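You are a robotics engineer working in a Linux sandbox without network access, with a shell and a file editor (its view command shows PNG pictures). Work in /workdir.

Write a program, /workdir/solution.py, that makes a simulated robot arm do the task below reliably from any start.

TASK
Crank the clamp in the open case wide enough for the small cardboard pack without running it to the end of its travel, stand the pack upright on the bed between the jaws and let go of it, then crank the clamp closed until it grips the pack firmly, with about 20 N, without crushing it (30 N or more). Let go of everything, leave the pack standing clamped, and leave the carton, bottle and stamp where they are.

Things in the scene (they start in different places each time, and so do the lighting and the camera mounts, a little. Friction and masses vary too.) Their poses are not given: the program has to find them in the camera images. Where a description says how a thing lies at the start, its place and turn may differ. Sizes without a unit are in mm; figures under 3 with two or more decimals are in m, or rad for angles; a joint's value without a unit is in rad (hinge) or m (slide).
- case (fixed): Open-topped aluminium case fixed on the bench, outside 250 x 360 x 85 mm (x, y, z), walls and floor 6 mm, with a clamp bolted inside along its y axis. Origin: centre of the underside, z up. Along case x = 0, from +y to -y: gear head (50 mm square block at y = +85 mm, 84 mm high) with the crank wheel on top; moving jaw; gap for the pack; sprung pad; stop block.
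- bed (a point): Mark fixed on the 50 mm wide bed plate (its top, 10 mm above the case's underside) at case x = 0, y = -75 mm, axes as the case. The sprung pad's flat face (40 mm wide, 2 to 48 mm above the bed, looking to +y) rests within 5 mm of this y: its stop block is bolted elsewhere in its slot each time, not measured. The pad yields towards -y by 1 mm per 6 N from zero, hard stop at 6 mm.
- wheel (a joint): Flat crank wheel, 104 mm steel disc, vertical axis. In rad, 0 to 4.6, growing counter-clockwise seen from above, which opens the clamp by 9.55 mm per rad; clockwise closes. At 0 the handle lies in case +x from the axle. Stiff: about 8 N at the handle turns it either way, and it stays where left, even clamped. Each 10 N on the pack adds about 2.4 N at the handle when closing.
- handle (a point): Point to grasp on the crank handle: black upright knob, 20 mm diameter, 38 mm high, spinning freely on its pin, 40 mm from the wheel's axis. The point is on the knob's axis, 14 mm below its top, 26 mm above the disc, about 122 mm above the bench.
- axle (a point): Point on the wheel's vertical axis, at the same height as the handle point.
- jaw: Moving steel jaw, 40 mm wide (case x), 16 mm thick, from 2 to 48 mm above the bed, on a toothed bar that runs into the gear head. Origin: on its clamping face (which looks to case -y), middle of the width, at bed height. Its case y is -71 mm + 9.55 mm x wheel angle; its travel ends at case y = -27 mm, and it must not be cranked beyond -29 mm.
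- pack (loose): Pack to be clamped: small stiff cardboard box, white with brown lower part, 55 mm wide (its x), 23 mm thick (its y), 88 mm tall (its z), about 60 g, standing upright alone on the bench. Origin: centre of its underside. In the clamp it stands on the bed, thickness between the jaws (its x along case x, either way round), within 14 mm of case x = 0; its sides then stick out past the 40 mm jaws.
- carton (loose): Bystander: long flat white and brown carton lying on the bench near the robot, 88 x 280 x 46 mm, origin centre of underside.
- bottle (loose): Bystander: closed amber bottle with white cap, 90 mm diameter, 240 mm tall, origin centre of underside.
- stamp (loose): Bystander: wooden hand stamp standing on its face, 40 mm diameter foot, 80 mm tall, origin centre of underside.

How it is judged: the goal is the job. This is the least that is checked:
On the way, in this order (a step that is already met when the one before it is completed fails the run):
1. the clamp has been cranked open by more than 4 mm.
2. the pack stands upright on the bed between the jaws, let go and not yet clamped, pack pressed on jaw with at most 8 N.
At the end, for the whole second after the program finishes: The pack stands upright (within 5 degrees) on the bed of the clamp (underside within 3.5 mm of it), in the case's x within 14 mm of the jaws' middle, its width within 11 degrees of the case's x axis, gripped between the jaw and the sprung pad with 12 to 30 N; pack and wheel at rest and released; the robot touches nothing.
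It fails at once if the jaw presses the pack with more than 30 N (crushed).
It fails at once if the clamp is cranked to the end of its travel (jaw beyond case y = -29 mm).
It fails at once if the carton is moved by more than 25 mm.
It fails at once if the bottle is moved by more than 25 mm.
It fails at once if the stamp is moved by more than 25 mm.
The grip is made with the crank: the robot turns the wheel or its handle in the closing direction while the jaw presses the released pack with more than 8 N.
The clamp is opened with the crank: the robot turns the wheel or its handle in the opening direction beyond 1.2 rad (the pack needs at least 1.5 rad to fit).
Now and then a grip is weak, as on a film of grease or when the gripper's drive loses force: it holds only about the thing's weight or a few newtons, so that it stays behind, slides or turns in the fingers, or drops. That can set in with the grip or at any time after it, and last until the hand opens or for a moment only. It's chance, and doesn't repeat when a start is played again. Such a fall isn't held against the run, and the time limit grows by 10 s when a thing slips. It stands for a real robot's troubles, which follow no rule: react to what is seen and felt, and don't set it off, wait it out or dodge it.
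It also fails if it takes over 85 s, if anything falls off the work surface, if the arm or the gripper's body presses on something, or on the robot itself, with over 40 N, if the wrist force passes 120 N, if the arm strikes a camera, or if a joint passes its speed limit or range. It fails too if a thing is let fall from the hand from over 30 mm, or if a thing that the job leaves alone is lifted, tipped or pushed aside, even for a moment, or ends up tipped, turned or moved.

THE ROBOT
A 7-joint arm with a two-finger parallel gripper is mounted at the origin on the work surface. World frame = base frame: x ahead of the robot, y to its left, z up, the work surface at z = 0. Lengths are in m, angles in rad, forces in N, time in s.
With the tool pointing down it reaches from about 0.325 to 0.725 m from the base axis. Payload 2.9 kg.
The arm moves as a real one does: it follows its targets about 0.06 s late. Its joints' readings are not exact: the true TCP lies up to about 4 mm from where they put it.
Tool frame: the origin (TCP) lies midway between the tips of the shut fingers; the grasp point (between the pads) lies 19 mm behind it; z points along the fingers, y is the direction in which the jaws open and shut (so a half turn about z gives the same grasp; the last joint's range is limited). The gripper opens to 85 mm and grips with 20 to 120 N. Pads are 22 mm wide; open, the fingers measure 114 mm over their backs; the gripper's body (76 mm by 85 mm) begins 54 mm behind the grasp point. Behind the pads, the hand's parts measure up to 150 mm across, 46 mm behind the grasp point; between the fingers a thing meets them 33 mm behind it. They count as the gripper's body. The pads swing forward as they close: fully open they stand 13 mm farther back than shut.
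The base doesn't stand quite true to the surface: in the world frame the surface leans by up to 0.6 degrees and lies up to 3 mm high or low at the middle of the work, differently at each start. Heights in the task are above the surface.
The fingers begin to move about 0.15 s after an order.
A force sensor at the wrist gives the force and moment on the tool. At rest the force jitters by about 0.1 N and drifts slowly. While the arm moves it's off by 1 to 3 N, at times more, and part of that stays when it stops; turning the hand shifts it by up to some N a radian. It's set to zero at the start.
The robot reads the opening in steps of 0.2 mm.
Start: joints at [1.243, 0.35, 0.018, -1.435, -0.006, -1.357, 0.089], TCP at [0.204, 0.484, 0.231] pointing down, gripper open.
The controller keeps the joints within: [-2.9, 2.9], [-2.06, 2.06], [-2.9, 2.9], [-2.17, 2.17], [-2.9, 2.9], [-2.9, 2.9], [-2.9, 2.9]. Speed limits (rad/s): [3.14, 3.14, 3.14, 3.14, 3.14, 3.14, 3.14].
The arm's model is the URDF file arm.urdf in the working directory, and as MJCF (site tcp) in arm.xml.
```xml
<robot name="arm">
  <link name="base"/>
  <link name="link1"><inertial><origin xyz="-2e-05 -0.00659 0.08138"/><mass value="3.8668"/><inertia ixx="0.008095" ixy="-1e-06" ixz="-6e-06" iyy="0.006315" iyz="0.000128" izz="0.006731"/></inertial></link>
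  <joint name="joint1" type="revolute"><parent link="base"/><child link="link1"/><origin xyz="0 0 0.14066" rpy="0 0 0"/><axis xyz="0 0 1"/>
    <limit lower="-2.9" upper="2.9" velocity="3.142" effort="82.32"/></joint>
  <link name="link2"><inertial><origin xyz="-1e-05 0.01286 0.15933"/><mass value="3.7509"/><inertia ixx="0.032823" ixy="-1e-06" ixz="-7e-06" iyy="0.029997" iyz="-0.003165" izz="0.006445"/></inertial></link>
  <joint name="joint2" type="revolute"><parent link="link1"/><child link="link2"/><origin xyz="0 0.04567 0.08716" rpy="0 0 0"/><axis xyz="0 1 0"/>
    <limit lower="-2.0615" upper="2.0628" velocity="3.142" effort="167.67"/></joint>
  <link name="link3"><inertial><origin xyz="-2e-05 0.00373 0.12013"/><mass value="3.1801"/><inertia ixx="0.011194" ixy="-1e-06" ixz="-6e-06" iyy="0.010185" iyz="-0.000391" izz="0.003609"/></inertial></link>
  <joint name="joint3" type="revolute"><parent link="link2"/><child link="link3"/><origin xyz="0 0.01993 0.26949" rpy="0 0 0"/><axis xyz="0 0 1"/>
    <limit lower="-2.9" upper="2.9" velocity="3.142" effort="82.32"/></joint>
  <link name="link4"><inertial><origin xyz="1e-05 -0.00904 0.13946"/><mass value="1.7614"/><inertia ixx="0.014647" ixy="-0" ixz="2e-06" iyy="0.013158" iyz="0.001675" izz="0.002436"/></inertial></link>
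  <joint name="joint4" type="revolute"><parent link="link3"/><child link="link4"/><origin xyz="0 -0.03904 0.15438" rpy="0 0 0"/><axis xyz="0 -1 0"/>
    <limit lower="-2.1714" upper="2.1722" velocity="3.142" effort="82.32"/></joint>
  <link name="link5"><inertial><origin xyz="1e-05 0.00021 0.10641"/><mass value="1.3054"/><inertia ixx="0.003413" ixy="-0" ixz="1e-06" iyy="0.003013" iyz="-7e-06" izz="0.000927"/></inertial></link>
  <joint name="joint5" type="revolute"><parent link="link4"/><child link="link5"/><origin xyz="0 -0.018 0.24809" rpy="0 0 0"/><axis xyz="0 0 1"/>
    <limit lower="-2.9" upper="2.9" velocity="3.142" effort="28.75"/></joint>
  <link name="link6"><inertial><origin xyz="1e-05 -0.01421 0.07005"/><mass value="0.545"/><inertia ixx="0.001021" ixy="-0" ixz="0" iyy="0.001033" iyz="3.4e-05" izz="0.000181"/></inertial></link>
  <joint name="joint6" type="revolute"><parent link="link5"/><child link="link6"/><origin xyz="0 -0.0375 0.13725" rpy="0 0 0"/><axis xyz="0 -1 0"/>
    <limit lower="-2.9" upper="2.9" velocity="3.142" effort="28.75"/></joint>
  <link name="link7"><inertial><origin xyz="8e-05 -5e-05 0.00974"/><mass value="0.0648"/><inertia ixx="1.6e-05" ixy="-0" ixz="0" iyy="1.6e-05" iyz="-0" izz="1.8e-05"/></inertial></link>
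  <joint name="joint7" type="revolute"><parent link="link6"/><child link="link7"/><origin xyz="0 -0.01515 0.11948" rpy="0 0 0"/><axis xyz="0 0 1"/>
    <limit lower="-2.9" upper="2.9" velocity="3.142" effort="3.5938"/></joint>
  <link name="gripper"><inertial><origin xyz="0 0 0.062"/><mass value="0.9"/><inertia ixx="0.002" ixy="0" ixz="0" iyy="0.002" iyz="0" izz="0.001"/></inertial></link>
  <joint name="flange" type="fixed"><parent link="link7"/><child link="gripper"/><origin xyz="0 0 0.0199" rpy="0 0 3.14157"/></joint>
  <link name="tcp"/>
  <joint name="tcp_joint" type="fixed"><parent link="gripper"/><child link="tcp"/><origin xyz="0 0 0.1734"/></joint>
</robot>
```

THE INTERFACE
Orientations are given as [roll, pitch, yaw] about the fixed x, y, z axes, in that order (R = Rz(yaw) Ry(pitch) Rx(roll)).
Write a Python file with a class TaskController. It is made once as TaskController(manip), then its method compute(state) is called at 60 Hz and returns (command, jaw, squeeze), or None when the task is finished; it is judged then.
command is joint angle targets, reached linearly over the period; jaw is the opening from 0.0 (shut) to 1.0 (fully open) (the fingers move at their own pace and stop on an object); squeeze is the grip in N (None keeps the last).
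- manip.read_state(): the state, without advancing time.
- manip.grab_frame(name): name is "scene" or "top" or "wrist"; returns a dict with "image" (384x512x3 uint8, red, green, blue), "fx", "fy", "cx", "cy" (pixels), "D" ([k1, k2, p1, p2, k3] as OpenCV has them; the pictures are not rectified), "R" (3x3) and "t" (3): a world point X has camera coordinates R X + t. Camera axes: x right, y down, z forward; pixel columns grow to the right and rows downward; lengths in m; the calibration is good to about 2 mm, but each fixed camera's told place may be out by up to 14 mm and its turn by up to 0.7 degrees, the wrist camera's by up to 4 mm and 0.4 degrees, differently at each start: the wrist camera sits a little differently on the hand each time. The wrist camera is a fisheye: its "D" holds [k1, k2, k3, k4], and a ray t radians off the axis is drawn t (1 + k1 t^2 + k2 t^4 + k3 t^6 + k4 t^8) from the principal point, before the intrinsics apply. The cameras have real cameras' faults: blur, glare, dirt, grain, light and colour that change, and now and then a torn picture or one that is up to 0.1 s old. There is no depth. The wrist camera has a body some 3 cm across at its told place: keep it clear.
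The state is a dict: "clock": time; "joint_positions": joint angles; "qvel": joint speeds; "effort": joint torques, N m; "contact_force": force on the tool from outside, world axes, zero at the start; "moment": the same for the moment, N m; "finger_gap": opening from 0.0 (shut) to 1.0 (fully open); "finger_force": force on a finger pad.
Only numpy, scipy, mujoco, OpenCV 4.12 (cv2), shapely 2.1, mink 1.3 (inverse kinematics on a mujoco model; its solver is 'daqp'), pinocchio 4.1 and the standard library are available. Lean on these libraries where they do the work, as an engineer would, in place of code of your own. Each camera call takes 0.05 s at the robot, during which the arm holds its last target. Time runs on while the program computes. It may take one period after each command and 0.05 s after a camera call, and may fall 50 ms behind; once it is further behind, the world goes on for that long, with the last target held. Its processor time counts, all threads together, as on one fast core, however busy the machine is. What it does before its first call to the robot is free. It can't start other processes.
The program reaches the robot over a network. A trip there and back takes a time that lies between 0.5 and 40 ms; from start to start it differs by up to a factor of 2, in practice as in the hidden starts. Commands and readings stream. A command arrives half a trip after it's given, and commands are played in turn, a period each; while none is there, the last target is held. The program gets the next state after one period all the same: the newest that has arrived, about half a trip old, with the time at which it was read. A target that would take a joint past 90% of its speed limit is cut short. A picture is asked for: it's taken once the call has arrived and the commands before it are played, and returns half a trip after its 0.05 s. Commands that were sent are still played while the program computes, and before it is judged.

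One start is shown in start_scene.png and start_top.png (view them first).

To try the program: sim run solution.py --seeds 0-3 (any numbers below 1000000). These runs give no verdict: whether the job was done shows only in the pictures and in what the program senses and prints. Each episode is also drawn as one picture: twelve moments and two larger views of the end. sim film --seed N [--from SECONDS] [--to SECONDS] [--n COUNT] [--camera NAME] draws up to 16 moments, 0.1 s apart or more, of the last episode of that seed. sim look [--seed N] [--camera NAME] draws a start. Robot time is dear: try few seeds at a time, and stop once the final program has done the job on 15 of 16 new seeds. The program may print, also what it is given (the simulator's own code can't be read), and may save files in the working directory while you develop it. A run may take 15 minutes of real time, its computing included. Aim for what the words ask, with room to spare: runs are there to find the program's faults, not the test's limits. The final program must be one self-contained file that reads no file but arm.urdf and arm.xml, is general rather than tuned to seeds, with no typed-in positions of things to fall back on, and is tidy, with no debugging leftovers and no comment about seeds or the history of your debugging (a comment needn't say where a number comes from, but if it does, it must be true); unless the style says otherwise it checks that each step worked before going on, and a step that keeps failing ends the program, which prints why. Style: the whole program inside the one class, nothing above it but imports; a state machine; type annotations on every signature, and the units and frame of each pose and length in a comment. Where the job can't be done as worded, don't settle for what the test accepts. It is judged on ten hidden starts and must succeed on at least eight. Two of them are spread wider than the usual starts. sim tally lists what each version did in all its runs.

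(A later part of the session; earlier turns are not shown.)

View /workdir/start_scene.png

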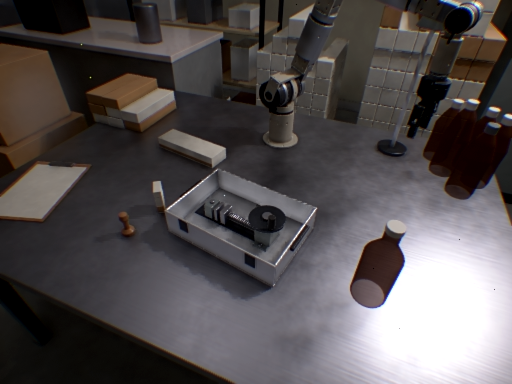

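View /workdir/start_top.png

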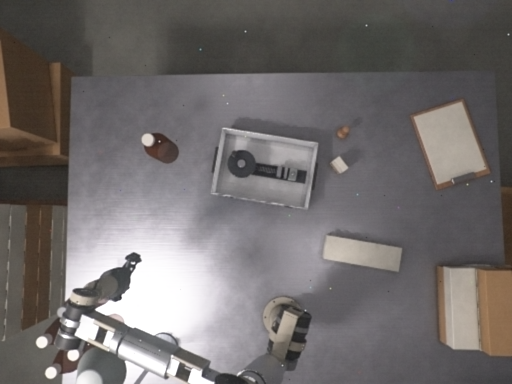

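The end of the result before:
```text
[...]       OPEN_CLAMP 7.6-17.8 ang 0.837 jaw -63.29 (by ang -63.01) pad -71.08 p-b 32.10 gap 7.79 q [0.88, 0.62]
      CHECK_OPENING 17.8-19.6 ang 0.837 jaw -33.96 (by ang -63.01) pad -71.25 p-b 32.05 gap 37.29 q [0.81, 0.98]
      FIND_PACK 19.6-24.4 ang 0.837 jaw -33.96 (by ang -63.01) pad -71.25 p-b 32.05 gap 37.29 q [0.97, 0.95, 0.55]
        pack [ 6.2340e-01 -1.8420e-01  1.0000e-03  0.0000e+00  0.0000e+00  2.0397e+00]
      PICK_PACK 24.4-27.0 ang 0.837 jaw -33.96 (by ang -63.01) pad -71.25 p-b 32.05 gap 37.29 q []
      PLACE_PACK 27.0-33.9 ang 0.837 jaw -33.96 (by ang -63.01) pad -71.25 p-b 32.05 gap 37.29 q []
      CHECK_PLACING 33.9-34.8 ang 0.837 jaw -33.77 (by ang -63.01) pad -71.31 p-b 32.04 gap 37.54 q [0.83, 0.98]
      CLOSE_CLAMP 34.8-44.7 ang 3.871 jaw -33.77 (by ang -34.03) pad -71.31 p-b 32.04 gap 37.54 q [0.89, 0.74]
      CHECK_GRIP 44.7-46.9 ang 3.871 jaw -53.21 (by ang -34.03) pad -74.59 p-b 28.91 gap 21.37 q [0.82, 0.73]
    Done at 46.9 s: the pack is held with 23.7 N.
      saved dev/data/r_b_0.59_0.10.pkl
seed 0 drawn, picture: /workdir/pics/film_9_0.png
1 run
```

```bash
cd /workdir; python dev/pl.py dev/data/r_b_0.59_0.10.pkl 10 17.5; cp /tmp/p.png /tmp/p1.png; python dev/pl.py dev/data/r_b_0.59_0.10.pkl 30 45; python dev/sh.py dev/data/r_b_0.59_0.10.pkl 26 50
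```

View /tmp/p1.png

View /tmp/p.png

View /tmp/w.png

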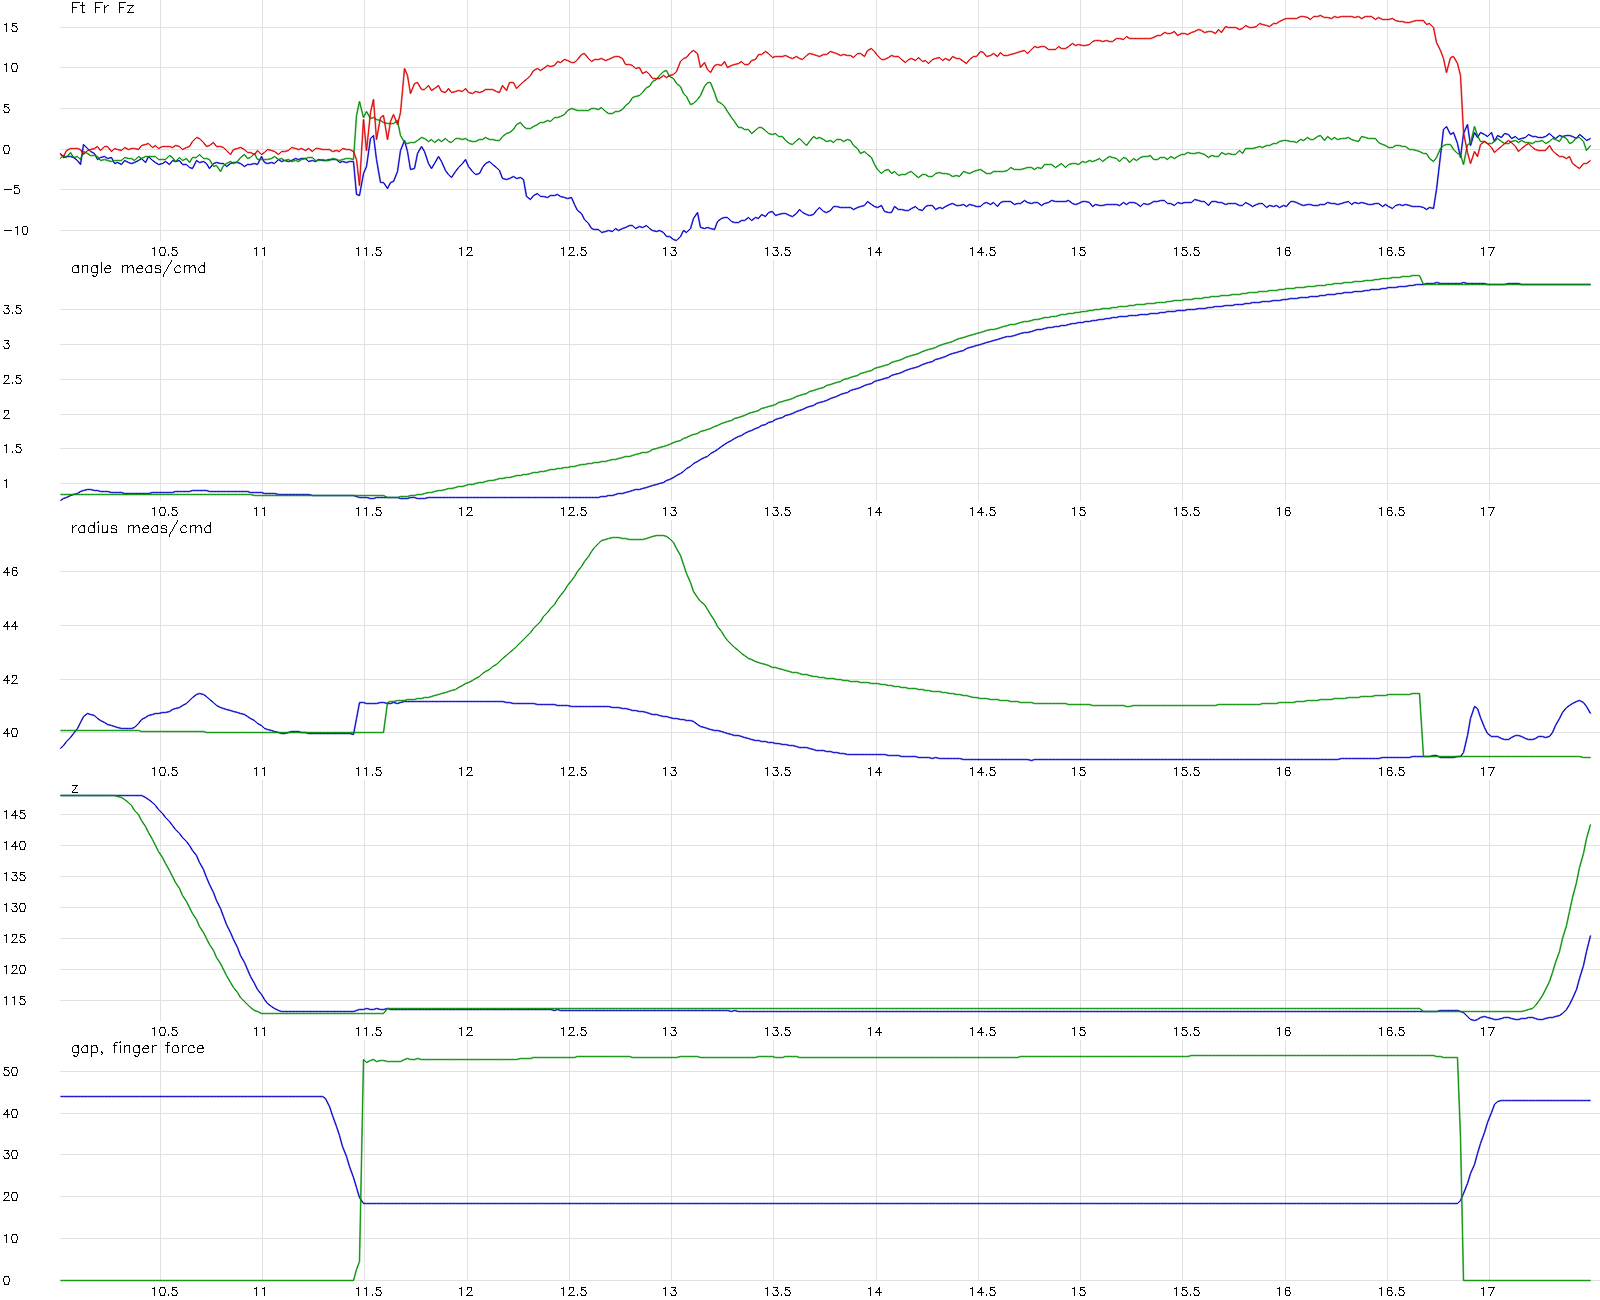

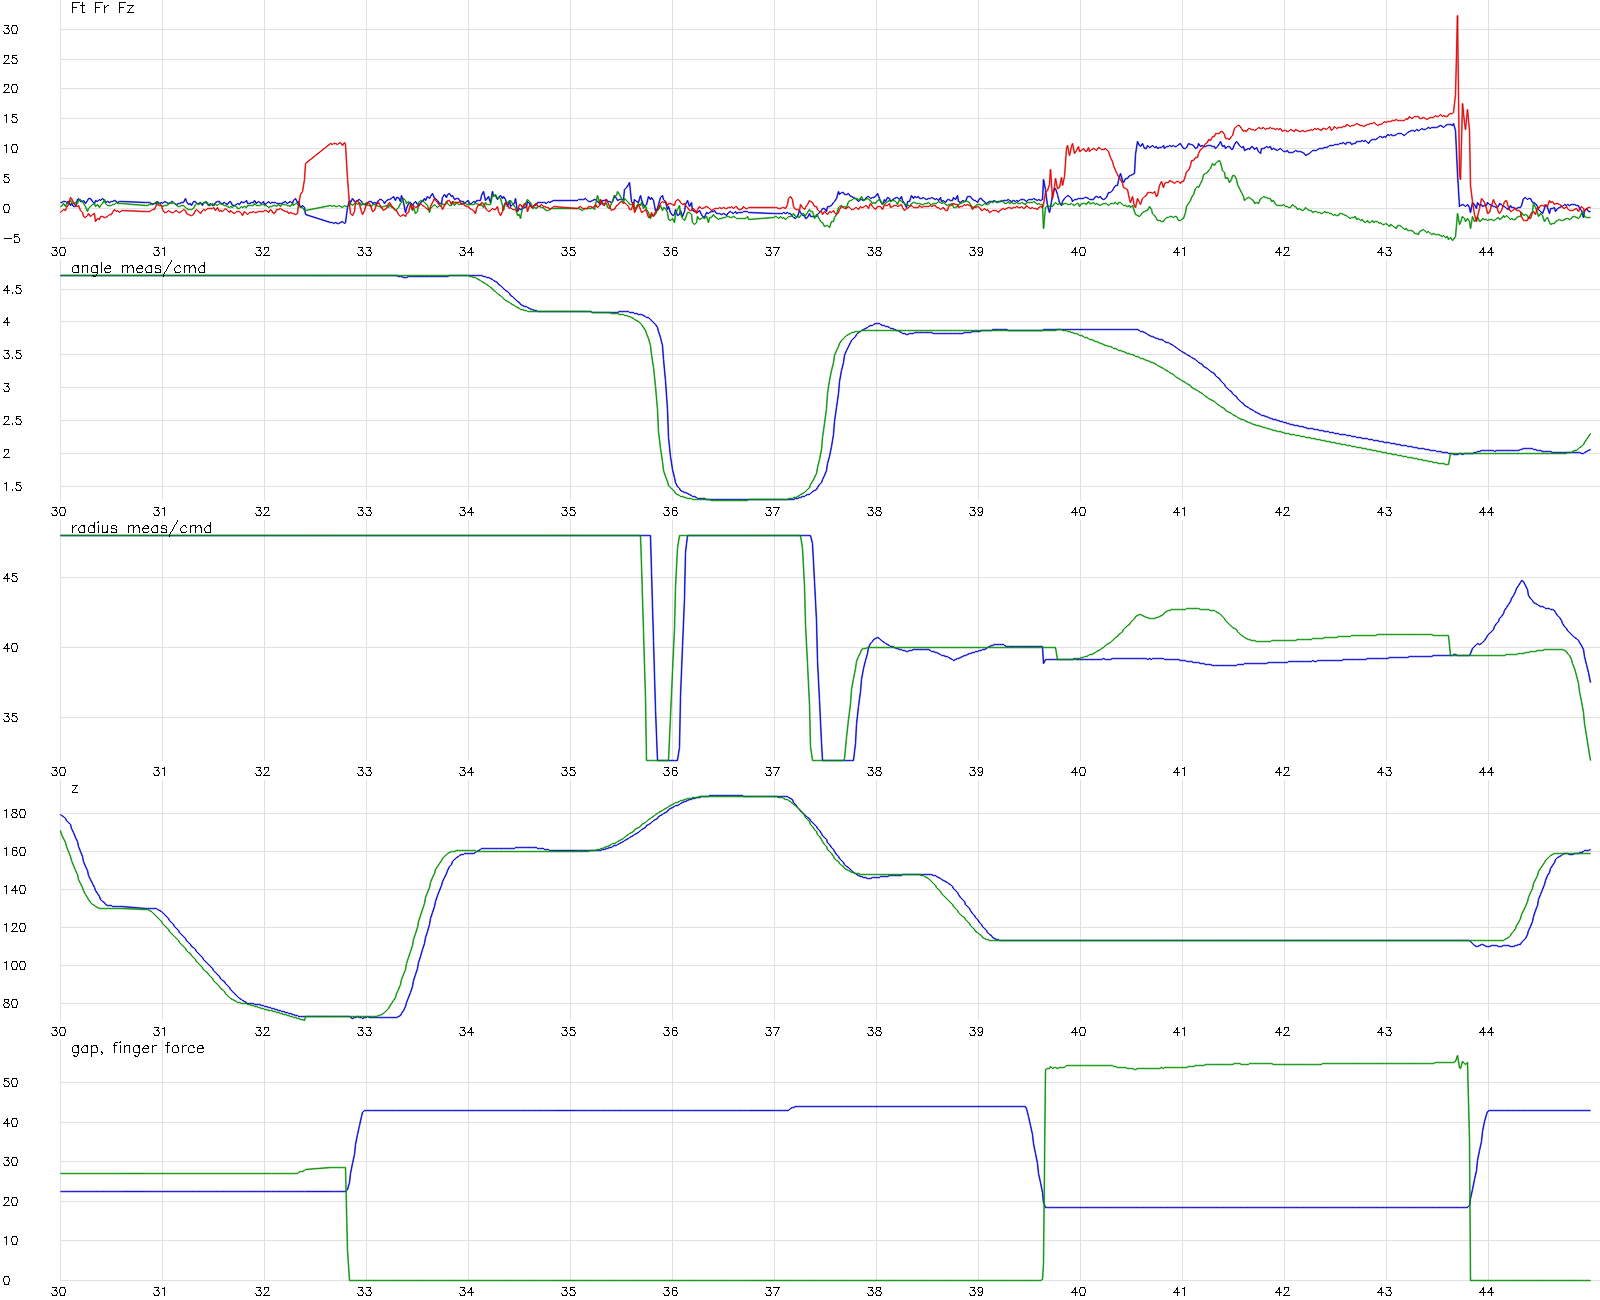

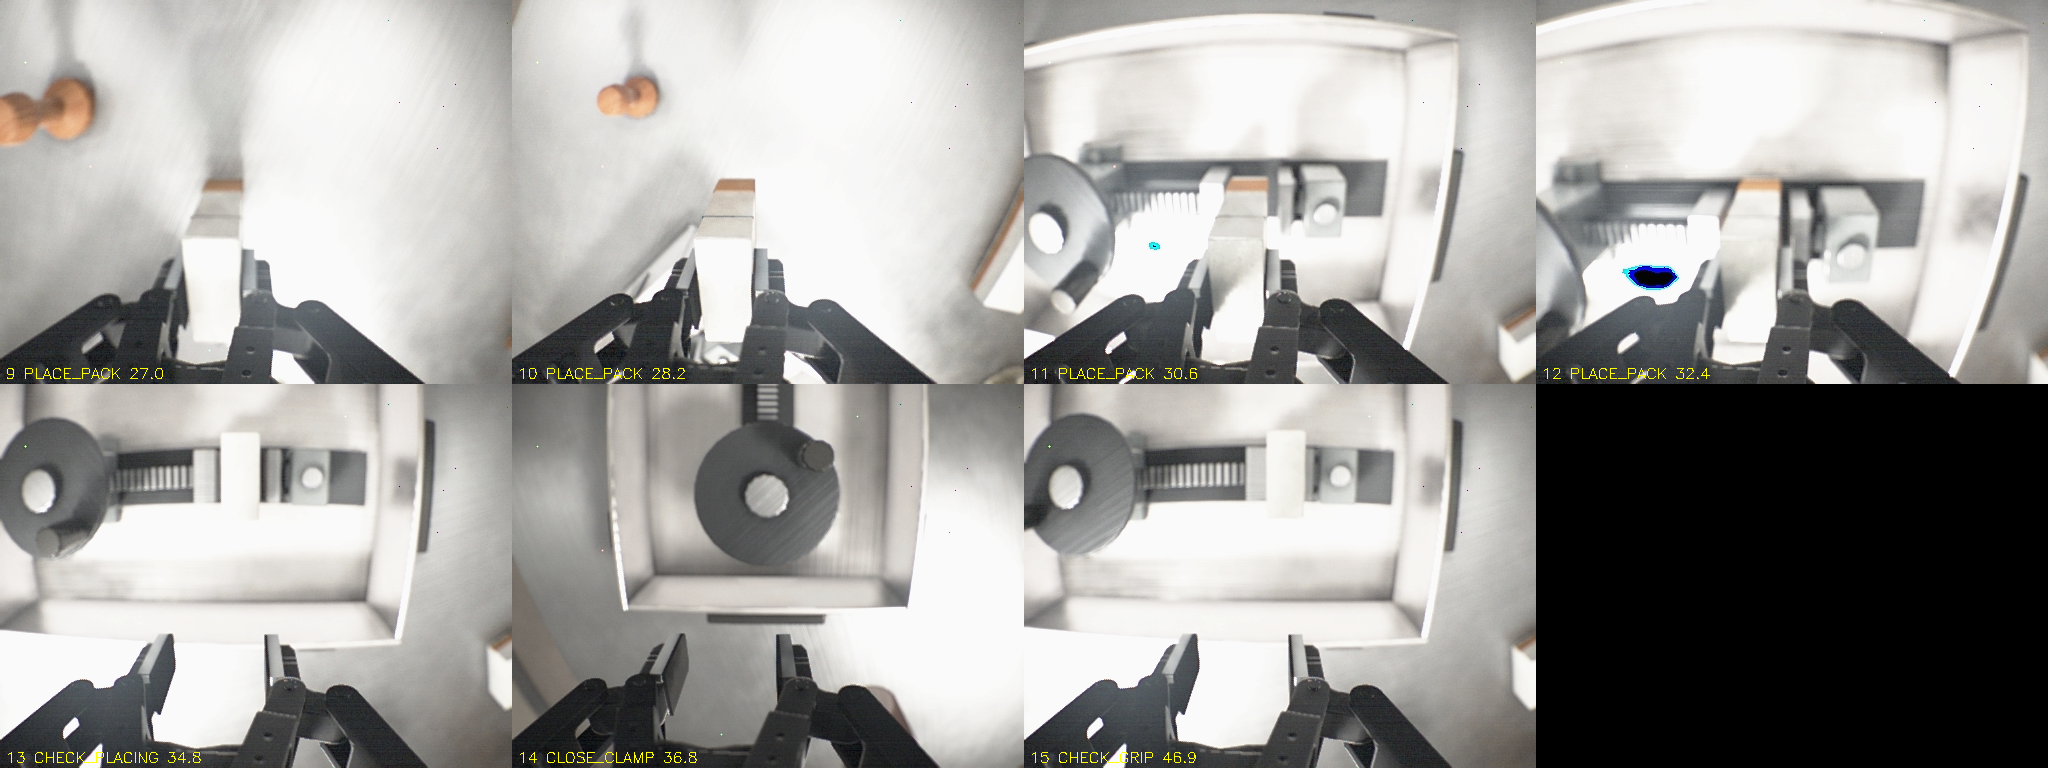

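```bash
cd /workdir; cat > /tmp/e2.py <<'EOF'
import sys;sys.path.insert(0,'dev')
from ed import edit
edit([
('''        FIND_PACK = auto()
        PICK_PACK = auto()
''','''        FIND_PACK = auto()
        SEARCH_PACK = auto()
        STAND_PACK_UP = auto()
        PICK_PACK = auto()
'''),
('''    PACK_GRIP_Z = 0.060  # TCP height on it: the fingertips stay above the jaws
''','''    PACK_GRIP_Z = 0.060  # TCP height on it: the fingertips stay above the jaws
    PACK_SQUEEZE = 25.0  # N
    # How it can rest (upright, on a broad side, on a narrow side): roll, pitch (rad), origin's height (m).
    RESTS = ((0.0, 0.0, 0.0), (np.pi / 2, 0.0, 0.0115), (0.0, np.pi / 2, 0.0275))
'''),
('''        FINGER_ROW = 240  # px: the wrist camera sees the hand below this row

        def __init__(self, frames: Sequence[dict[str, Any]], mount: np.ndarray) -> None:
            """mount: the camera's shift (m) and turn (rad) from its told pose, in its own frame."""
''','''        def __init__(self, frames: Sequence[dict[str, Any]], mount: np.ndarray, rows: int) -> None:
            """mount: the camera's shift (m) and turn (rad) from its told pose, in its own frame.

            rows: how many of a wrist picture's rows to use, from the top.
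            """
'''),
('[:self.FINGER_ROW]','[:rows]'),
('(720, 340), cv2','(720, rows + 100), cv2'),
('''    DELAY = 0.08''','''    FINGER_ROW = 240  # px: the wrist camera sees the hand below this row
    DELAY = 0.08'''),
('''        self.pack_in_clamp = False
''','''        self.pack_home = np.zeros(3)  # m, world frame: where it first stood
        self.pack_in_clamp = False
        self.bystanders = np.empty((0, 3))  # m, world frame: places taken by stamp and bottle
        self.wheel_view: TaskController.View | None = None  # taken since the wheel last turned
'''),
('''            raise self.Setback("the clamp does not match the pictures", self.State.SURVEY_CLAMP)
''','''            raise self.Setback("the clamp does not match the pictures", self.State.SURVEY_CLAMP)
        self.wheel_view = views[2]
'''),
(('    def _find_pack(self)','    # ---------------------------------------------------------------- the crank'),'''    def _find_pack(self) -> Step:
        """Takes a close look, from its left and its right, at the likeliest place for the pack."""
        if not self.pack_guesses:
            self.pack_guesses = self._guess_pack()
        guess = self.pack_guesses.pop(0)
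        rest = self._rest(guess)
        yaw = self.clamp[5] if rest else self._grasp_yaw(guess)
        views = yield from self._look_both_sides(self._pack_centre(guess), self.HOVER, yaw)
        guess, _ = self._scan_pack(views, guess[:3] + self._grid(0.036, 0.003), self._turns(rest))[0]
        pack, quality = self._fit(views, self._pack_edges, guess, [0.004] * 3 + [0, 0, 0.15], (5, 3, 2))
        if quality < 0.35:
            moved = self.pack_home.any() and not self.pack_guesses
            raise self.Setback("no pack where it was expected", self.State.SEARCH_PACK if moved else self.State.FIND_PACK)
        self.pack, self.pack_guesses = pack, [pack]
        if not self.pack_home.any():
            self.pack_home = pack[:3]
        return self.State.STAND_PACK_UP if rest else self.State.PICK_PACK

    def _search_pack(self) -> Step:
        """Looks, from higher up, for a pack that got away near the place where it last was."""
        centre = np.r_[self.pack[:2], self.clamp[2]]
        yield from self._rise()
        views = yield from self._look_both_sides(centre, self.HIGH - 0.02, self.clamp[5])
        places = self._busiest(views, centre + self._grid(0.15, 0.005), 0.03, 0.6)
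        places[:, 2] += self.WALL * self._in_case(places)
        found = [pose_and_score for rest, (_, _, z) in enumerate(self.RESTS)
                 for pose_and_score in self._scan_pack(views, places + [0, 0, z], self._turns(rest))]
        self.pack_guesses = [pose for pose, score in sorted(found, key=lambda f: -f[1])[:2] if score > 0.3]
        if not self.pack_guesses:
            raise self.Setback("the pack is not to be seen", self.State.SEARCH_PACK)
        return self.State.FIND_PACK

    def _stand_pack_up(self) -> Step:
        """Takes the fallen pack with the hand leaning one way and sets it down leaning the other."""
        plan = self._plan_stand_up()
        if plan is None:
            raise self.Setback("there is no room for the hand at the fallen pack", self.State.FIND_PACK)
        take, put, width = plan
        self.opening = width + 0.020
        yield from self._move(self._aloft(take))
        yield from self._move(take + [0, 0, 0.075, 0, 0])
        try:
            yield from self._take(take, width)
            yield from self._carry(self._move(self._aloft(take), 0.2), width)
            yield from self._carry(self._move(self._aloft(put)), width)
            yield from self._carry(self._move(put + [0, 0, 0.04, 0, 0], 0.2), width)
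            yield from self._carry(self._set_down(put[2]), width)
            yield from self._let_go()
        except self.Setback:
            yield from self._straighten(self._aloft(take))
            raise
        yield from self._straighten(self._aloft(take))
        self.pack = np.r_[self.pack_home, 0, 0, put[3] + (np.pi / 2 if width == self.PACK_SIZE[0] else 0)]
        self.pack_guesses = [self.pack]
        return self.State.FIND_PACK

    def _pick_pack(self) -> Step:
        """Takes the standing pack across its thickness and lifts it above the case's rim."""
        grasp = np.r_[self._to_world(self.pack, [0, 0, self.PACK_GRIP_Z]), self._grasp_yaw(self.pack), 0]
        self.opening = self.PACK_SIZE[1] + 0.020
        yield from self._move(grasp + [0, 0, 0.045, 0, 0])
        yield from self._take(grasp, self.PACK_SIZE[1])
        height = self.clamp[2] + self.CASE_SIZE[2] + self.PACK_GRIP_Z + 0.032
        yield from self._carry(self._move(np.r_[grasp[:2], height, grasp[3:]], 0.15), self.PACK_SIZE[1])
        yield from self._carry(self._wait(0.15), self.PACK_SIZE[1])
        held = self._pack_in_hand()
        sunk = 0.0 if held is None else held[2, 3] - self.PACK_GRIP_Z
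        if held is None or sunk > 0.007 or self.state["finger_force"] < self.PACK_SQUEEZE / 2:
            yield from self._carry(self._set_down(grasp[2] + sunk), self.PACK_SIZE[1])
            yield from self._let_go()
            raise self.Setback("the pack is not held firmly", self.State.FIND_PACK)
        return self.State.PLACE_PACK

    def _place_pack(self) -> Step:
        """Stands the pack on the bed, midway between jaw and pad, allowing for how it sits in the hand."""
        middle = (self.clamp[self.JAW_Y] + self.clamp[self.PAD_Y]) / 2
        seat = np.r_[self._to_world(self.clamp, [0, middle, self.BED_Z]), 0, 0, self.clamp[5]]
        hand, width = np.r_[seat[:3] + [0, 0, self.PACK_GRIP_Z], seat[5], 0], self.PACK_SIZE[1]
        yield from self._carry(self._move(np.r_[hand[:2], self.hand[2], hand[3:]], 0.25), width)
        yield from self._carry(self._settle(), width)
        if (held := self._pack_in_hand()) is not None:
            tool = self._matrix(seat) @ np.linalg.inv(held)
            hand = np.r_[tool[:3, 3], seat[5], np.arcsin(-tool[2, 0])]
        yield from self._carry(self._move(hand + [0, 0, 0.060, 0, 0], 0.15), width)
        yield from self._carry(self._settle(), width)
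        yield from self._carry(self._set_down(hand[2]), width)
        if self.hand[2] > hand[2] + 0.035:
            yield from self._carry(self._move(hand + [0, 0, 0.100, 0, 0], 0.15), width)
            raise self.Setback("the pack met the top of the jaws", self.State.PLACE_PACK)
        yield from self._let_go()
        self.pack = seat
        return self.State.CHECK_PLACING

    def _check_placing(self) -> Step:
        view = yield from self._look(self._gap_viewpoint())
        self.pack_in_clamp = self._find_seated_pack(view)
        if not self.pack_in_clamp:
            raise self.Setback("the pack does not stand between the jaws", self.State.SEARCH_PACK)
        if abs(self._to_local(self.clamp, self.pack[:3])[0]) > 0.009:
            self.pack_in_clamp, self.pack_guesses = False, [self.pack]
            raise self.Setback("the pack stands off the jaws' middle", self.State.FIND_PACK)
        self._measure_jaws(view, self.State.CHECK_PLACING)
        self.pad_rest = self.clamp[self.PAD_Y] - self.clamp[self.BOLT_Y]
        self.squash = self.PACK_SIZE[1] - self._gap()
        return self.State.CLOSE_CLAMP

    def _close_clamp(self) -> Step:
        yield from self._sight_knob(self.State.CHECK_GRIP)
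        turn = (self.GRIP / self.PAD_STIFFNESS - self.squash) / self.LEAD
        yield from self._crank(self.clamp[self.ANGLE] - turn, self.State.CHECK_GRIP)
        return self.State.CHECK_GRIP

    def _check_grip(self) -> Step:
        """Reads the force off the pad's deflection, and off the jaw's place, which also shows any play."""
        view = yield from self._look(self._gap_viewpoint())
        if not self._find_seated_pack(view):
            raise self.Setback("the pack no longer stands between the jaws", self.State.CHECK_GRIP)
        self._measure_jaws(view, self.State.CHECK_GRIP)
        rest = self.clamp[self.BOLT_Y] + self.pad_rest
        by_pad, by_jaw = rest - self.clamp[self.PAD_Y], rest + self.PACK_SIZE[1] - self.clamp[self.JAW_Y]
        if abs(by_pad - max(by_jaw, 0)) > 0.0015:
            raise self.Setback("jaw and pad show different forces", self.State.CHECK_GRIP)
        self.squash = (by_pad + by_jaw) / 2 if by_pad > 0.0008 else by_jaw
        force = max(self.squash, 0) * self.PAD_STIFFNESS
        if abs(force - self.GRIP) > self.GRIP_TOLERANCE:
            raise self.Setback(f"the pack is held with {force:.0f} N", self.State.CLOSE_CLAMP)
        return self.State.DONE

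    # ---------------------------------------------------------------- handling the pack

    def _take(self, grasp: np.ndarray, width: float) -> Motion:
        """Comes down to a hand pose from above it and grips the pack, which is this wide (m) there."""
        yield from self._settle()
        if (yield from self._lower(grasp[2], 0.07, 6.0)):
            yield from self._rise()
            raise self.Setback("the fingers met something at the pack", self.State.FIND_PACK)
        yield from self._settle()
        if abs((yield from self._grasp(self.PACK_SQUEEZE)) - width) > 0.004:
            yield from self._let_go()
            raise self.Setback("the fingers did not close on the pack", self.State.FIND_PACK)

    def _carry(self, motion: Motion, width: float) -> Motion:
        """Runs a motion for as long as the pack, this wide (m), is between the fingers."""
        for _ in motion:
            yield
            if self._finger_gap() < width - 0.006:
                self.pack[:2] = self._tool()[:2, 3]
                yield from self._let_go()
                x, y, _ = self._to_local(self.clamp, self.pack[:3])
                over_gap = abs(x) < 0.02 and self.clamp[self.PAD_Y] < y < self.clamp[self.JAW_Y]
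                raise self.Setback("the pack slipped out of the fingers",
                                   self.State.CHECK_PLACING if over_gap else self.State.SEARCH_PACK)

    def _set_down(self, z: float) -> Motion:
        """Lowers the held pack until it stands, which should be with the TCP at world z (m)."""
        if not (yield from self._lower(z + 0.010, 0.06, 4.0)):
            yield from self._lower(z - 0.010, 0.015, 2.5)

    def _aloft(self, hand: np.ndarray) -> np.ndarray:
        """The hand pose above this one at which the hand can tilt freely."""
        return np.r_[hand[:2], self.clamp[2] + self.HOVER + 0.07, hand[3:]]

    def _straighten(self, via: np.ndarray) -> Motion:
        """Brings a leaning hand upright again, back through the hand pose it came by."""
        for hand in (self._aloft(self.hand), via, np.r_[via[:3], self.clamp[5], 0]):
            yield from self._move(hand)

    def _plan_stand_up(self) -> tuple[np.ndarray, np.ndarray, float] | None:
        """Hand poses, a quarter turn of tilt apart, to take the fallen pack and to stand it where it first stood.

        Also returns its width (m) between the fingers.
        """
        rest = self._rest(self.pack)
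        width, tip_z = (self.PACK_SIZE[0], 0.009) if rest == 1 else (self.PACK_SIZE[1], 0.028)
        along = 0.058  # m from the pack's underside to the TCP
        spot = self._to_world(self.pack, [0, 0, along])
        sunk = self.RESTS[rest][2] - tip_z  # m from the pack's axis down to the TCP
        heading = np.arctan2(*(spot - self.pack[:3])[1::-1])
        for lean, side in product(np.radians([35, 45, 25]), (-1, 1)):
            yaw = (heading + (np.pi if side < 0 else 0) + np.pi) % (2 * np.pi) - np.pi
            take = np.r_[spot - [0, 0, sunk], yaw, side * lean]
            there = self._route(self.hand, self._aloft(take), self.joints)
            if there is None or self._route(self._aloft(take), take, there[-1]) is None or not self._has_room(take, width):
                continue
            for swing in np.radians([0, 30, -30, 60, -60, 90, -90, 120, -120, 150, -150, 180, -180]):
                offset = Rotation.from_euler("z", yaw + swing).apply([side * sunk, 0, along])
                put = np.r_[self.pack_home + offset, yaw + swing, side * (lean - np.pi / 2)]
                over = self._route(self._aloft(take), self._aloft(put), there[-1]) if self._has_room(put, width) else None
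                if over is not None and self._route(self._aloft(put), put, over[-1]) is not None:
                    return take, put, width
        return None

    def _has_room(self, hand: np.ndarray, width: float) -> bool:
        """Whether the hand, opened for this width (m), comes down to a pose clear of the case and the bystanders."""
        finger = width / 2 + 0.025
        boxes = [((-0.011, -finger, -0.050), (0.011, finger, 0.0)),  # m, tool frame: the pads
                 ((-0.020, -finger - 0.022, -0.100), (0.020, finger + 0.022, -0.050)),  # their links
                 ((-0.038, -0.043, -0.175), (0.038, 0.043, -0.073)),  # the body
                 ((-0.055, -0.070, -0.370), (0.055, 0.070, -0.190)),  # the wrist
                 ((0.040, 0.0, -0.165), (0.104, 0.040, -0.122))]  # the camera
        points = np.vstack([np.mgrid[tuple(slice(a, b, 9j) for a, b in zip(*box))].reshape(3, -1).T for box in boxes])
        points = self._to_world(np.r_[hand[:3], np.pi, hand[4], hand[3]], points)
        x, y, z = self._to_local(self.clamp, points).T
        past_wall = np.maximum(np.abs(x) - self.CASE_SIZE[0] / 2, np.abs(y) - self.CASE_SIZE[1] / 2)
        hits = [(past_wall > -0.012) & (past_wall < 0.016) & (z < self.CASE_SIZE[2] + 0.006),
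                (past_wall < 0) & (np.abs(x) < 0.028) & (z < 0.070),  # the clamp
                (np.hypot(x, y - self.AXLE[1]) < 0.060) & (z < 0.142),  # wheel and knob
                (KDTree(self.bystanders[:, :2]).query(points[:, :2])[0] < 0.025) & (z < 0.090)]
        return not np.any(hits)

    def _rest(self, pack: np.ndarray) -> int:
        """Which of RESTS a pack pose is."""
        return int(np.argmin([np.hypot(pack[3] - roll, pack[4] - pitch) for roll, pitch, _ in self.RESTS]))

    def _pack_centre(self, pack: np.ndarray) -> np.ndarray:
        """In m, in the world frame."""
        return self._to_world(pack, self.PACK_SIZE * [0, 0, 0.5])

    def _grasp_yaw(self, pack: np.ndarray) -> float:
        """The hand's yaw (rad, world frame) across a standing pack's thickness that is nearest the case's."""
        return self.clamp[5] + (pack[5] - self.clamp[5] + np.pi / 2) % np.pi - np.pi / 2

'''),
(('    def _grasp_yaw(self, pack: np.ndarray) -> float:\n        """The hand\'s yaw (rad, world frame) across the pack','    # ---------------------------------------------------------------- taking'),''),
('''        view = yield from self._look(self._wheel_viewpoint())
        if not''','''        view = self.wheel_view or (yield from self._look(self._wheel_viewpoint()))
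        self.wheel_view = None
        if not'''),
(('    def _turn_wheel','    def _crank_arm'),'''    def _turn_wheel(self, start: float, goal: float, zero: np.ndarray) -> Motion:
        """Leads the held knob round its circle from one angle (rad) to another. Returns whether it stayed held.

        The arm is soft, so its target runs ahead along the tangent until the measured TCP has reached
        the goal, and gives way to forces across it. zero: the wrist force (N, world frame) when free.
        """
        turn = self._matrix(self.clamp)[:3, :3]
        axle = self._tool()[:3, 3] - turn @ self._crank_arm(start)  # m, world frame, at the TCP's height
        sense, grip_gap, drags = np.sign(goal - start), self._finger_gap(), []
        tightening = self.pack_in_clamp and sense < 0
        most = self.drag + (self.DRAG_PER_GRIP * (self.GRIP + 7) if tightening else 15)  # N
        angles, speed = deque([start], maxlen=round(self.DELAY * self.RATE) + 1), 0.0  # rad, rad/s
        lead, give = 0.0, np.zeros(2)  # rad ahead of the knob; m outwards and upwards
        while held := abs(self._finger_gap() - grip_gap) < 0.002:
            x, y, _ = (self._tool()[:3, 3] - axle) @ turn
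            step = (np.arctan2(y, x) - angles[-1] + np.pi) % (2 * np.pi) - np.pi
            angles.append(angles[-1] + step)
            outward = turn @ self._crank_arm(angles[-1]) / self.CRANK_RADIUS
            tangent, across = sense * np.cross(turn[:, 2], outward), np.array([outward, turn[:, 2]])
            force = self._force() - zero
            drags.append(-force @ tangent)
            left = sense * (goal - (2 * angles[-1] - angles[0]))  # rad, once a stop has taken effect
            if left < 0 or drags[-1] > most or lead > 1.0:
                break
            speed = min(speed + 3.0 / self.RATE, np.clip(1.5 * left - 0.2, 0.3 if self.pack_in_clamp else 0.5, 1.0))
            lead += speed / self.RATE - sense * step
            give = np.clip(give + 0.0004 * (across @ force) / self.RATE, -0.005, 0.005)
            knob = axle + self.CRANK_RADIUS * (outward + lead * tangent)
            self._aim(np.r_[knob + give @ across, self.hand[3:]])
            yield
        for share in (1 / 4, 1 / 3, 1 / 2, 1):
            self._aim(np.r_[self.hand[:3] + share * (self._tool()[:3, 3] - self.hand[:3]), self.hand[3:]])
            yield
        if held and not self.pack_in_clamp and len(drags) > 2 * self.RATE:
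            self.drag = float(np.median(drags))
        return held

'''),
('''    GRIP, GRIP_TOLERANCE''','''    DRAG_PER_GRIP = 0.24  # N at the knob per N on the pack
    GRIP, GRIP_TOLERANCE'''),
('''    AXLE = np''','''    WALL = 0.006  # the walls' and the floor's thickness
    AXLE = np'''),
('wall, top = 0.006, z','wall, top = self.WALL, z'),
(('    def _move(self','    def _wait'),'''    def _route(self, start: np.ndarray, goal: np.ndarray, joints: np.ndarray) -> np.ndarray | None:
        """Joint angles at even steps along the line between two hand poses; None if the arm cannot follow it."""
        count = 4 + int(8 * np.linalg.norm(goal - start))
        path = [joints]
        for hand in np.linspace(start, goal, count + 1)[1:]:
            path.append(self._solve(hand, path[-1]))
            if np.linalg.norm(self.tool_task.compute_error(self.arm)) > 0.003 or not 0.3 < -path[-1][5] < 2.3:
                return None  # out of reach, or the wrist is straight or folded onto the forearm
        return np.array(path)

    def _move(self, goal: np.ndarray, speed: float = 0.35) -> Motion:
        """Moves straight to a hand pose at a mean speed (m/s), or as fast as the joints allow."""
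        start, path = self.hand, self._route(self.hand, goal, self.joints)
        if path is None:
            raise self.Setback(f"the hand pose {goal.round(3)} is out of reach", self.step)
        if np.abs(goal - start).max() < 0.002:
            return
        joint_time = (len(path) - 1) * np.abs(np.diff(path, axis=0)).max() / 1.3  # 2.4 rad/s at the peak
        way = np.linalg.norm(goal[:3] - start[:3])
        periods = round(self.RATE * max(0.3, way / speed, np.sqrt(8 * way), joint_time))
        for u in np.arange(1, periods + 1) / periods:
            self._aim(start + (goal - start) * u ** 3 * (10 - 15 * u + 6 * u * u))
            yield

'''),
(('    def _run(self)','    def _find_case'),'''    def _run(self) -> Motion:
        setbacks: Counter[TaskController.State] = Counter()
        while self.step is not self.State.DONE:
            try:
                self.step = yield from getattr(self, f"_{self.step.name.lower()}")()
            except self.Setback as setback:
                setbacks[self.step] += 1
                print(f"{self.state['clock']:.1f} s, {self.step.name}: {setback}")
                if setbacks[self.step] >= self.TRIES:
                    print(f"Giving up: {self.step.name} failed {self.TRIES} times.")
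                    return
                self.step = setback.resume
        print(f"Done at {self.state['clock']:.1f} s: the pack is held with {self.squash * self.PAD_STIFFNESS:.1f} N.")

'''),
('''        self.machine = self._run()''','''        self.step = self.State.FIND_CASE
        self.machine = self._run()'''),
('''        yield from self._move(np.r_[self.hand[:2], self.clamp[2] + self.HOVER, self.hand[3:]], 0.25)
''','''        height = max(self.hand[2], self.clamp[2] + self.HOVER)
        yield from self._move(np.r_[self.hand[:2], height, self.hand[3:]], 0.25)
'''),
(('    def _picture(self','    def _look(self'),'''    def _picture(self, camera: str, rows: int = FINGER_ROW) -> View:
        return self.View([self.manip.grab_frame(camera) for _ in range(3)], self.mounts[camera], rows)

'''),
('''    def _viewpoint(self''','''    def _look_both_sides(self, spot: np.ndarray, height: float, yaw: float) -> Motion:
        """Returns views of a world point (m) from its left and its right, the nearer first."""
        offsets = Rotation.from_euler("z", yaw).apply([[0.22 * height, 0.08, 0], [0.22 * height, -0.08, 0]])
        hands = [self._viewpoint(spot + offset, height, yaw) for offset in offsets]
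        views = []
        for hand in sorted(hands, key=lambda hand: np.linalg.norm(hand - self.hand)):
            views.append((yield from self._look(hand)))
        return views

    def _viewpoint(self'''),
('''    @staticmethod
    def _grid(''','''    @staticmethod
    def _matrix(pose: np.ndarray) -> np.ndarray:
        """The frame of the thing with this pose in the world frame (4 x 4, m)."""
        return np.r_[np.c_[Rotation.from_euler("xyz", pose[3:6]).as_matrix(), pose[:3]], [[0, 0, 0, 1]]]

    @staticmethod
    def _grid('''),
('[0.002, 0.002, 0]','[0.002, 0.0025, 0]'),
(('    def _upright_turns','    def _scan_pack'),'''    def _turns(self, rest: int) -> np.ndarray:
        """[roll, pitch, yaw] (rad, world frame) for all the ways round in which the pack can have this rest."""
        return np.array([(*self.RESTS[rest][:2], yaw) for yaw in np.radians(np.arange(0, 360 if rest else 180, 12))])

    def _in_case(self, places: np.ndarray, margin: float = 0.0) -> np.ndarray:
        """Which world places (m) lie within the case's outline, grown by a margin (m)."""
        return (np.abs(self._to_local(self.clamp, places)[:, :2]) < self.CASE_SIZE[:2] / 2 + margin).all(axis=1)

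    def _busiest(self, views: Sequence[View], places: np.ndarray, height: float, share: float) -> np.ndarray:
        """The share of world places (m) with the most edges about them, at a height (m) above them."""
        clutter = np.zeros(len(places))
        for view in views:
            size = int(0.06 * view.K[0, 0] / np.linalg.norm(view.eye() - places.mean(axis=0)))
            busy = cv2.blur((view.slope ** 2).sum(axis=2), (size, size))
            clutter += np.sqrt(np.abs(view.sample(busy, view.project(places[:, None] + [0, 0, height]))[:, 0]))
        return places[clutter >= np.quantile(clutter, 1 - share)]

'''),
])
s=open('solution.py').read()
s=s[:s.index('    def _guess_pack')]+'''    def _guess_pack(self) -> list[np.ndarray]:
        """Likely pack poses from the fixed cameras' first pictures. Notes the bystanders' places as well."""
        for view in self.fixed_views:  # the case, measured by now, shows how these cameras really sit
            edges = self._posed(self.clamp, self._parts(self.CASE)(self.clamp, view.eye()))
            shifts = self._grid(0.036, 0.003)
            view.mount[:] = 0
            view.mount[:3] = shifts[view.agreement(edges, -shifts @ view.R).mean(axis=1).argmax()]
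            self._fit([view], self._parts(self.CASE), self.clamp, [0] * 10, (3, 2), [0.006] * 3 + [0.005] * 3)
        places = self._grid(0.85, 0.005) + [0, 0, self.clamp[2]]
        radius = np.linalg.norm(places, axis=1)
        places = places[(places[:, 0] > 0.45 * radius) & (radius > 0.30) & (radius < 0.85) & ~self._in_case(places, 0.01)]
        brown = [view.sample(view.brown, view.project(places[:, None] + [[0, 0, 0.045], [0, 0, 0.07]]))
                 for view in self.fixed_views]
        self.bystanders = places[np.mean(brown, axis=(0, 2)) > 0.55]
        places = self._busiest(self.fixed_views, places[np.linalg.norm(places, axis=1) < 0.76], 0.05, 0.35)
        return [pose for pose, _ in self._scan_pack(self.fixed_views, places, self._turns(0))]

    def _pack_in_hand(self) -> np.ndarray | None:
        """The held pack's frame in the tool frame (4 x 4, m) as the wrist camera shows it, if it does.

        It can only have slid in the plane of the pads and turned about their axis.
        """
        view, tool = self._picture("wrist", 360), self._tool()
        forward = Rotation.from_euler("z", self.hand[3]).apply([1, 0, 0])
        slides = np.mgrid[-0.030:0.031:0.002, -0.026:0.007:0.002].reshape(2, -1).T @ [forward, [0, 0, 1]]
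        turns = np.array([(0, pitch, self.hand[3]) for pitch in np.radians(np.arange(-24, 25, 4))])
        guess, _ = self._scan_pack([view], tool[:3, 3] - [0, 0, self.PACK_GRIP_Z] + slides, turns)[0]
        pack, quality = self._fit([view], self._pack_edges, guess, [0.003] * 3 + [0, 0.05, 0], (6, 3, 2))
        return np.linalg.inv(tool) @ self._matrix(pack) if quality > 0.35 else None

    def _find_seated_pack(self, view: View) -> bool:
        """Fits the pack's pose to a view of the gap. Returns whether it stands on the bed there."""
        seats = np.mgrid[-0.024:0.025:0.002, 0.006:0.030:0.001, 0:1].reshape(3, -1).T
        places = self._to_world(self.clamp, seats + [0, self.clamp[self.BOLT_Y] + self.pad_rest, self.BED_Z])
        turns = np.array([(0, 0, self.clamp[5] + yaw) for yaw in np.radians(np.arange(-16, 17, 4))])
        guess, _ = self._scan_pack([view], places, turns)[0]

        def top(pack: np.ndarray, eye: np.ndarray) -> np.ndarray:
            edges = self._pack_edges(pack, eye)
            return edges[edges[:, 2] > self.PACK_SIZE[2] - 1e-4]

        pack, quality = self._fit([view], top, guess, [0.002, 0.002, 0, 0, 0, 0.05], (3, 2))
        if quality > 0.5:
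            self.pack = pack
        return quality > 0.5
'''
s=s.replace('from enum import Enum, auto\n','from enum import Enum, auto\nfrom itertools import product\n').replace('from scipy.spatial.transform','from scipy.spatial import KDTree\nfrom scipy.spatial.transform')
open('solution.py','w').write(s)
EOF
python /tmp/e2.py
cat > dev/t8.py <<'EOF'
from off import *
import sys
rows=[]
for p in sys.argv[1:]:
    R,L=pickle.load(open(p,'rb'));c=C();print(p);row=[]
    for i,r in enumerate(R):
        c.clamp=r['clamp'].copy();c.mounts['wrist'][:]=r['mount'];c.hand=r['hand'];c.state=dict(joint_positions=r['joints']);c.pack=r['pack'].copy();c.q=[]
        V=lambda rows=240:c.View(r['frames'],c.mounts['wrist'],rows)
        if r['state'] in('PLACE_PACK','PICK_PACK'):
            v=V(360);c._picture=lambda *a:v;t=time.time();h=c._pack_in_hand()
            print(' ',r['state'],None if h is None else ((h[:3,3]*1e3).round(1),np.degrees(np.arcsin(h[2,0])).round(1)),c.q,round(time.time()-t,2))
            if h is not None:
                T=c._tool()@h;pk=np.r_[T[:3,3],Rot.from_matrix(T[:3,:3]).as_euler('xyz')];row.append(show(c,v,pk,c._pack_edges(pk,v.eye()),pk[:3]+[0,0,.075],(220,420),2))
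        if r['state'] in('CHECK_OPENING','CHECK_PLACING','CHECK_GRIP'):
            v=V();ok=c._find_seated_pack(v);c.pack_in_clamp=ok
            try:c._measure_jaws(v,None)
            except Exception as e: print(e)
            print(' ',r['state'],ok,(c._to_local(c.clamp,c.pack[:3])*1e3).round(1),'gap %.2f p-b %.2f j-b %.2f'%(c._gap()*1e3,(c.clamp[8]-c.clamp[9])*1e3,(c.clamp[7]-c.clamp[9])*1e3),c.q)
            if ok:
                E=c._clamp_edges(c.clamp,v.eye());row.append(show(c,v,c.clamp,E,c._to_world(c.clamp,[0,-.075,.058]),(520,420),3))
            c.pack_in_clamp=False
    if row: rows.append(cv2.copyMakeBorder(np.hstack(row),0,0,0,2000,0)[:,:2000])
cv2.imwrite('/tmp/w.png',np.vstack(rows[:4]))
EOF
OMP_NUM_THREADS=1 python dev/t8.py dev/data/r_b*
```

View /tmp/w.png

```text
dev/data/r_b_0.59_0.10.pkl
  CHECK_OPENING False [-525.8 -288.3    0.1] gap 37.29 p-b 32.05 j-b 69.34 [0.29, 0.81, 0.98]
  PLACE_PACK (array([-2.9,  1. , 64.5]), np.float64(1.0)) [0.6] 0.05
  PLACE_PACK (array([-3. ,  0.7, 64.2]), np.float64(0.9)) [0.71] 0.04
  PLACE_PACK (array([-1.8,  1.2, 67.4]), np.float64(-1.8)) [0.61] 0.04
  PLACE_PACK (array([-4.6,  1.6, 62.6]), np.float64(5.7)) [0.47] 0.04
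  CHECK_PLACING True [  0.8 -54.   10. ] gap 37.54 p-b 32.04 j-b 69.58 [0.73, 0.83, 0.98]
OpenCV(4.12.0) /io/opencv/modules/imgproc/src/imgwarp.cpp:1703: error: (-215:Assertion failed) !_map1.empty() in function 'remap'

  CHECK_GRIP True [  0.8 -64.1  10. ] gap 37.54 p-b 32.04 j-b 69.58 [0.82, 0.82]
```

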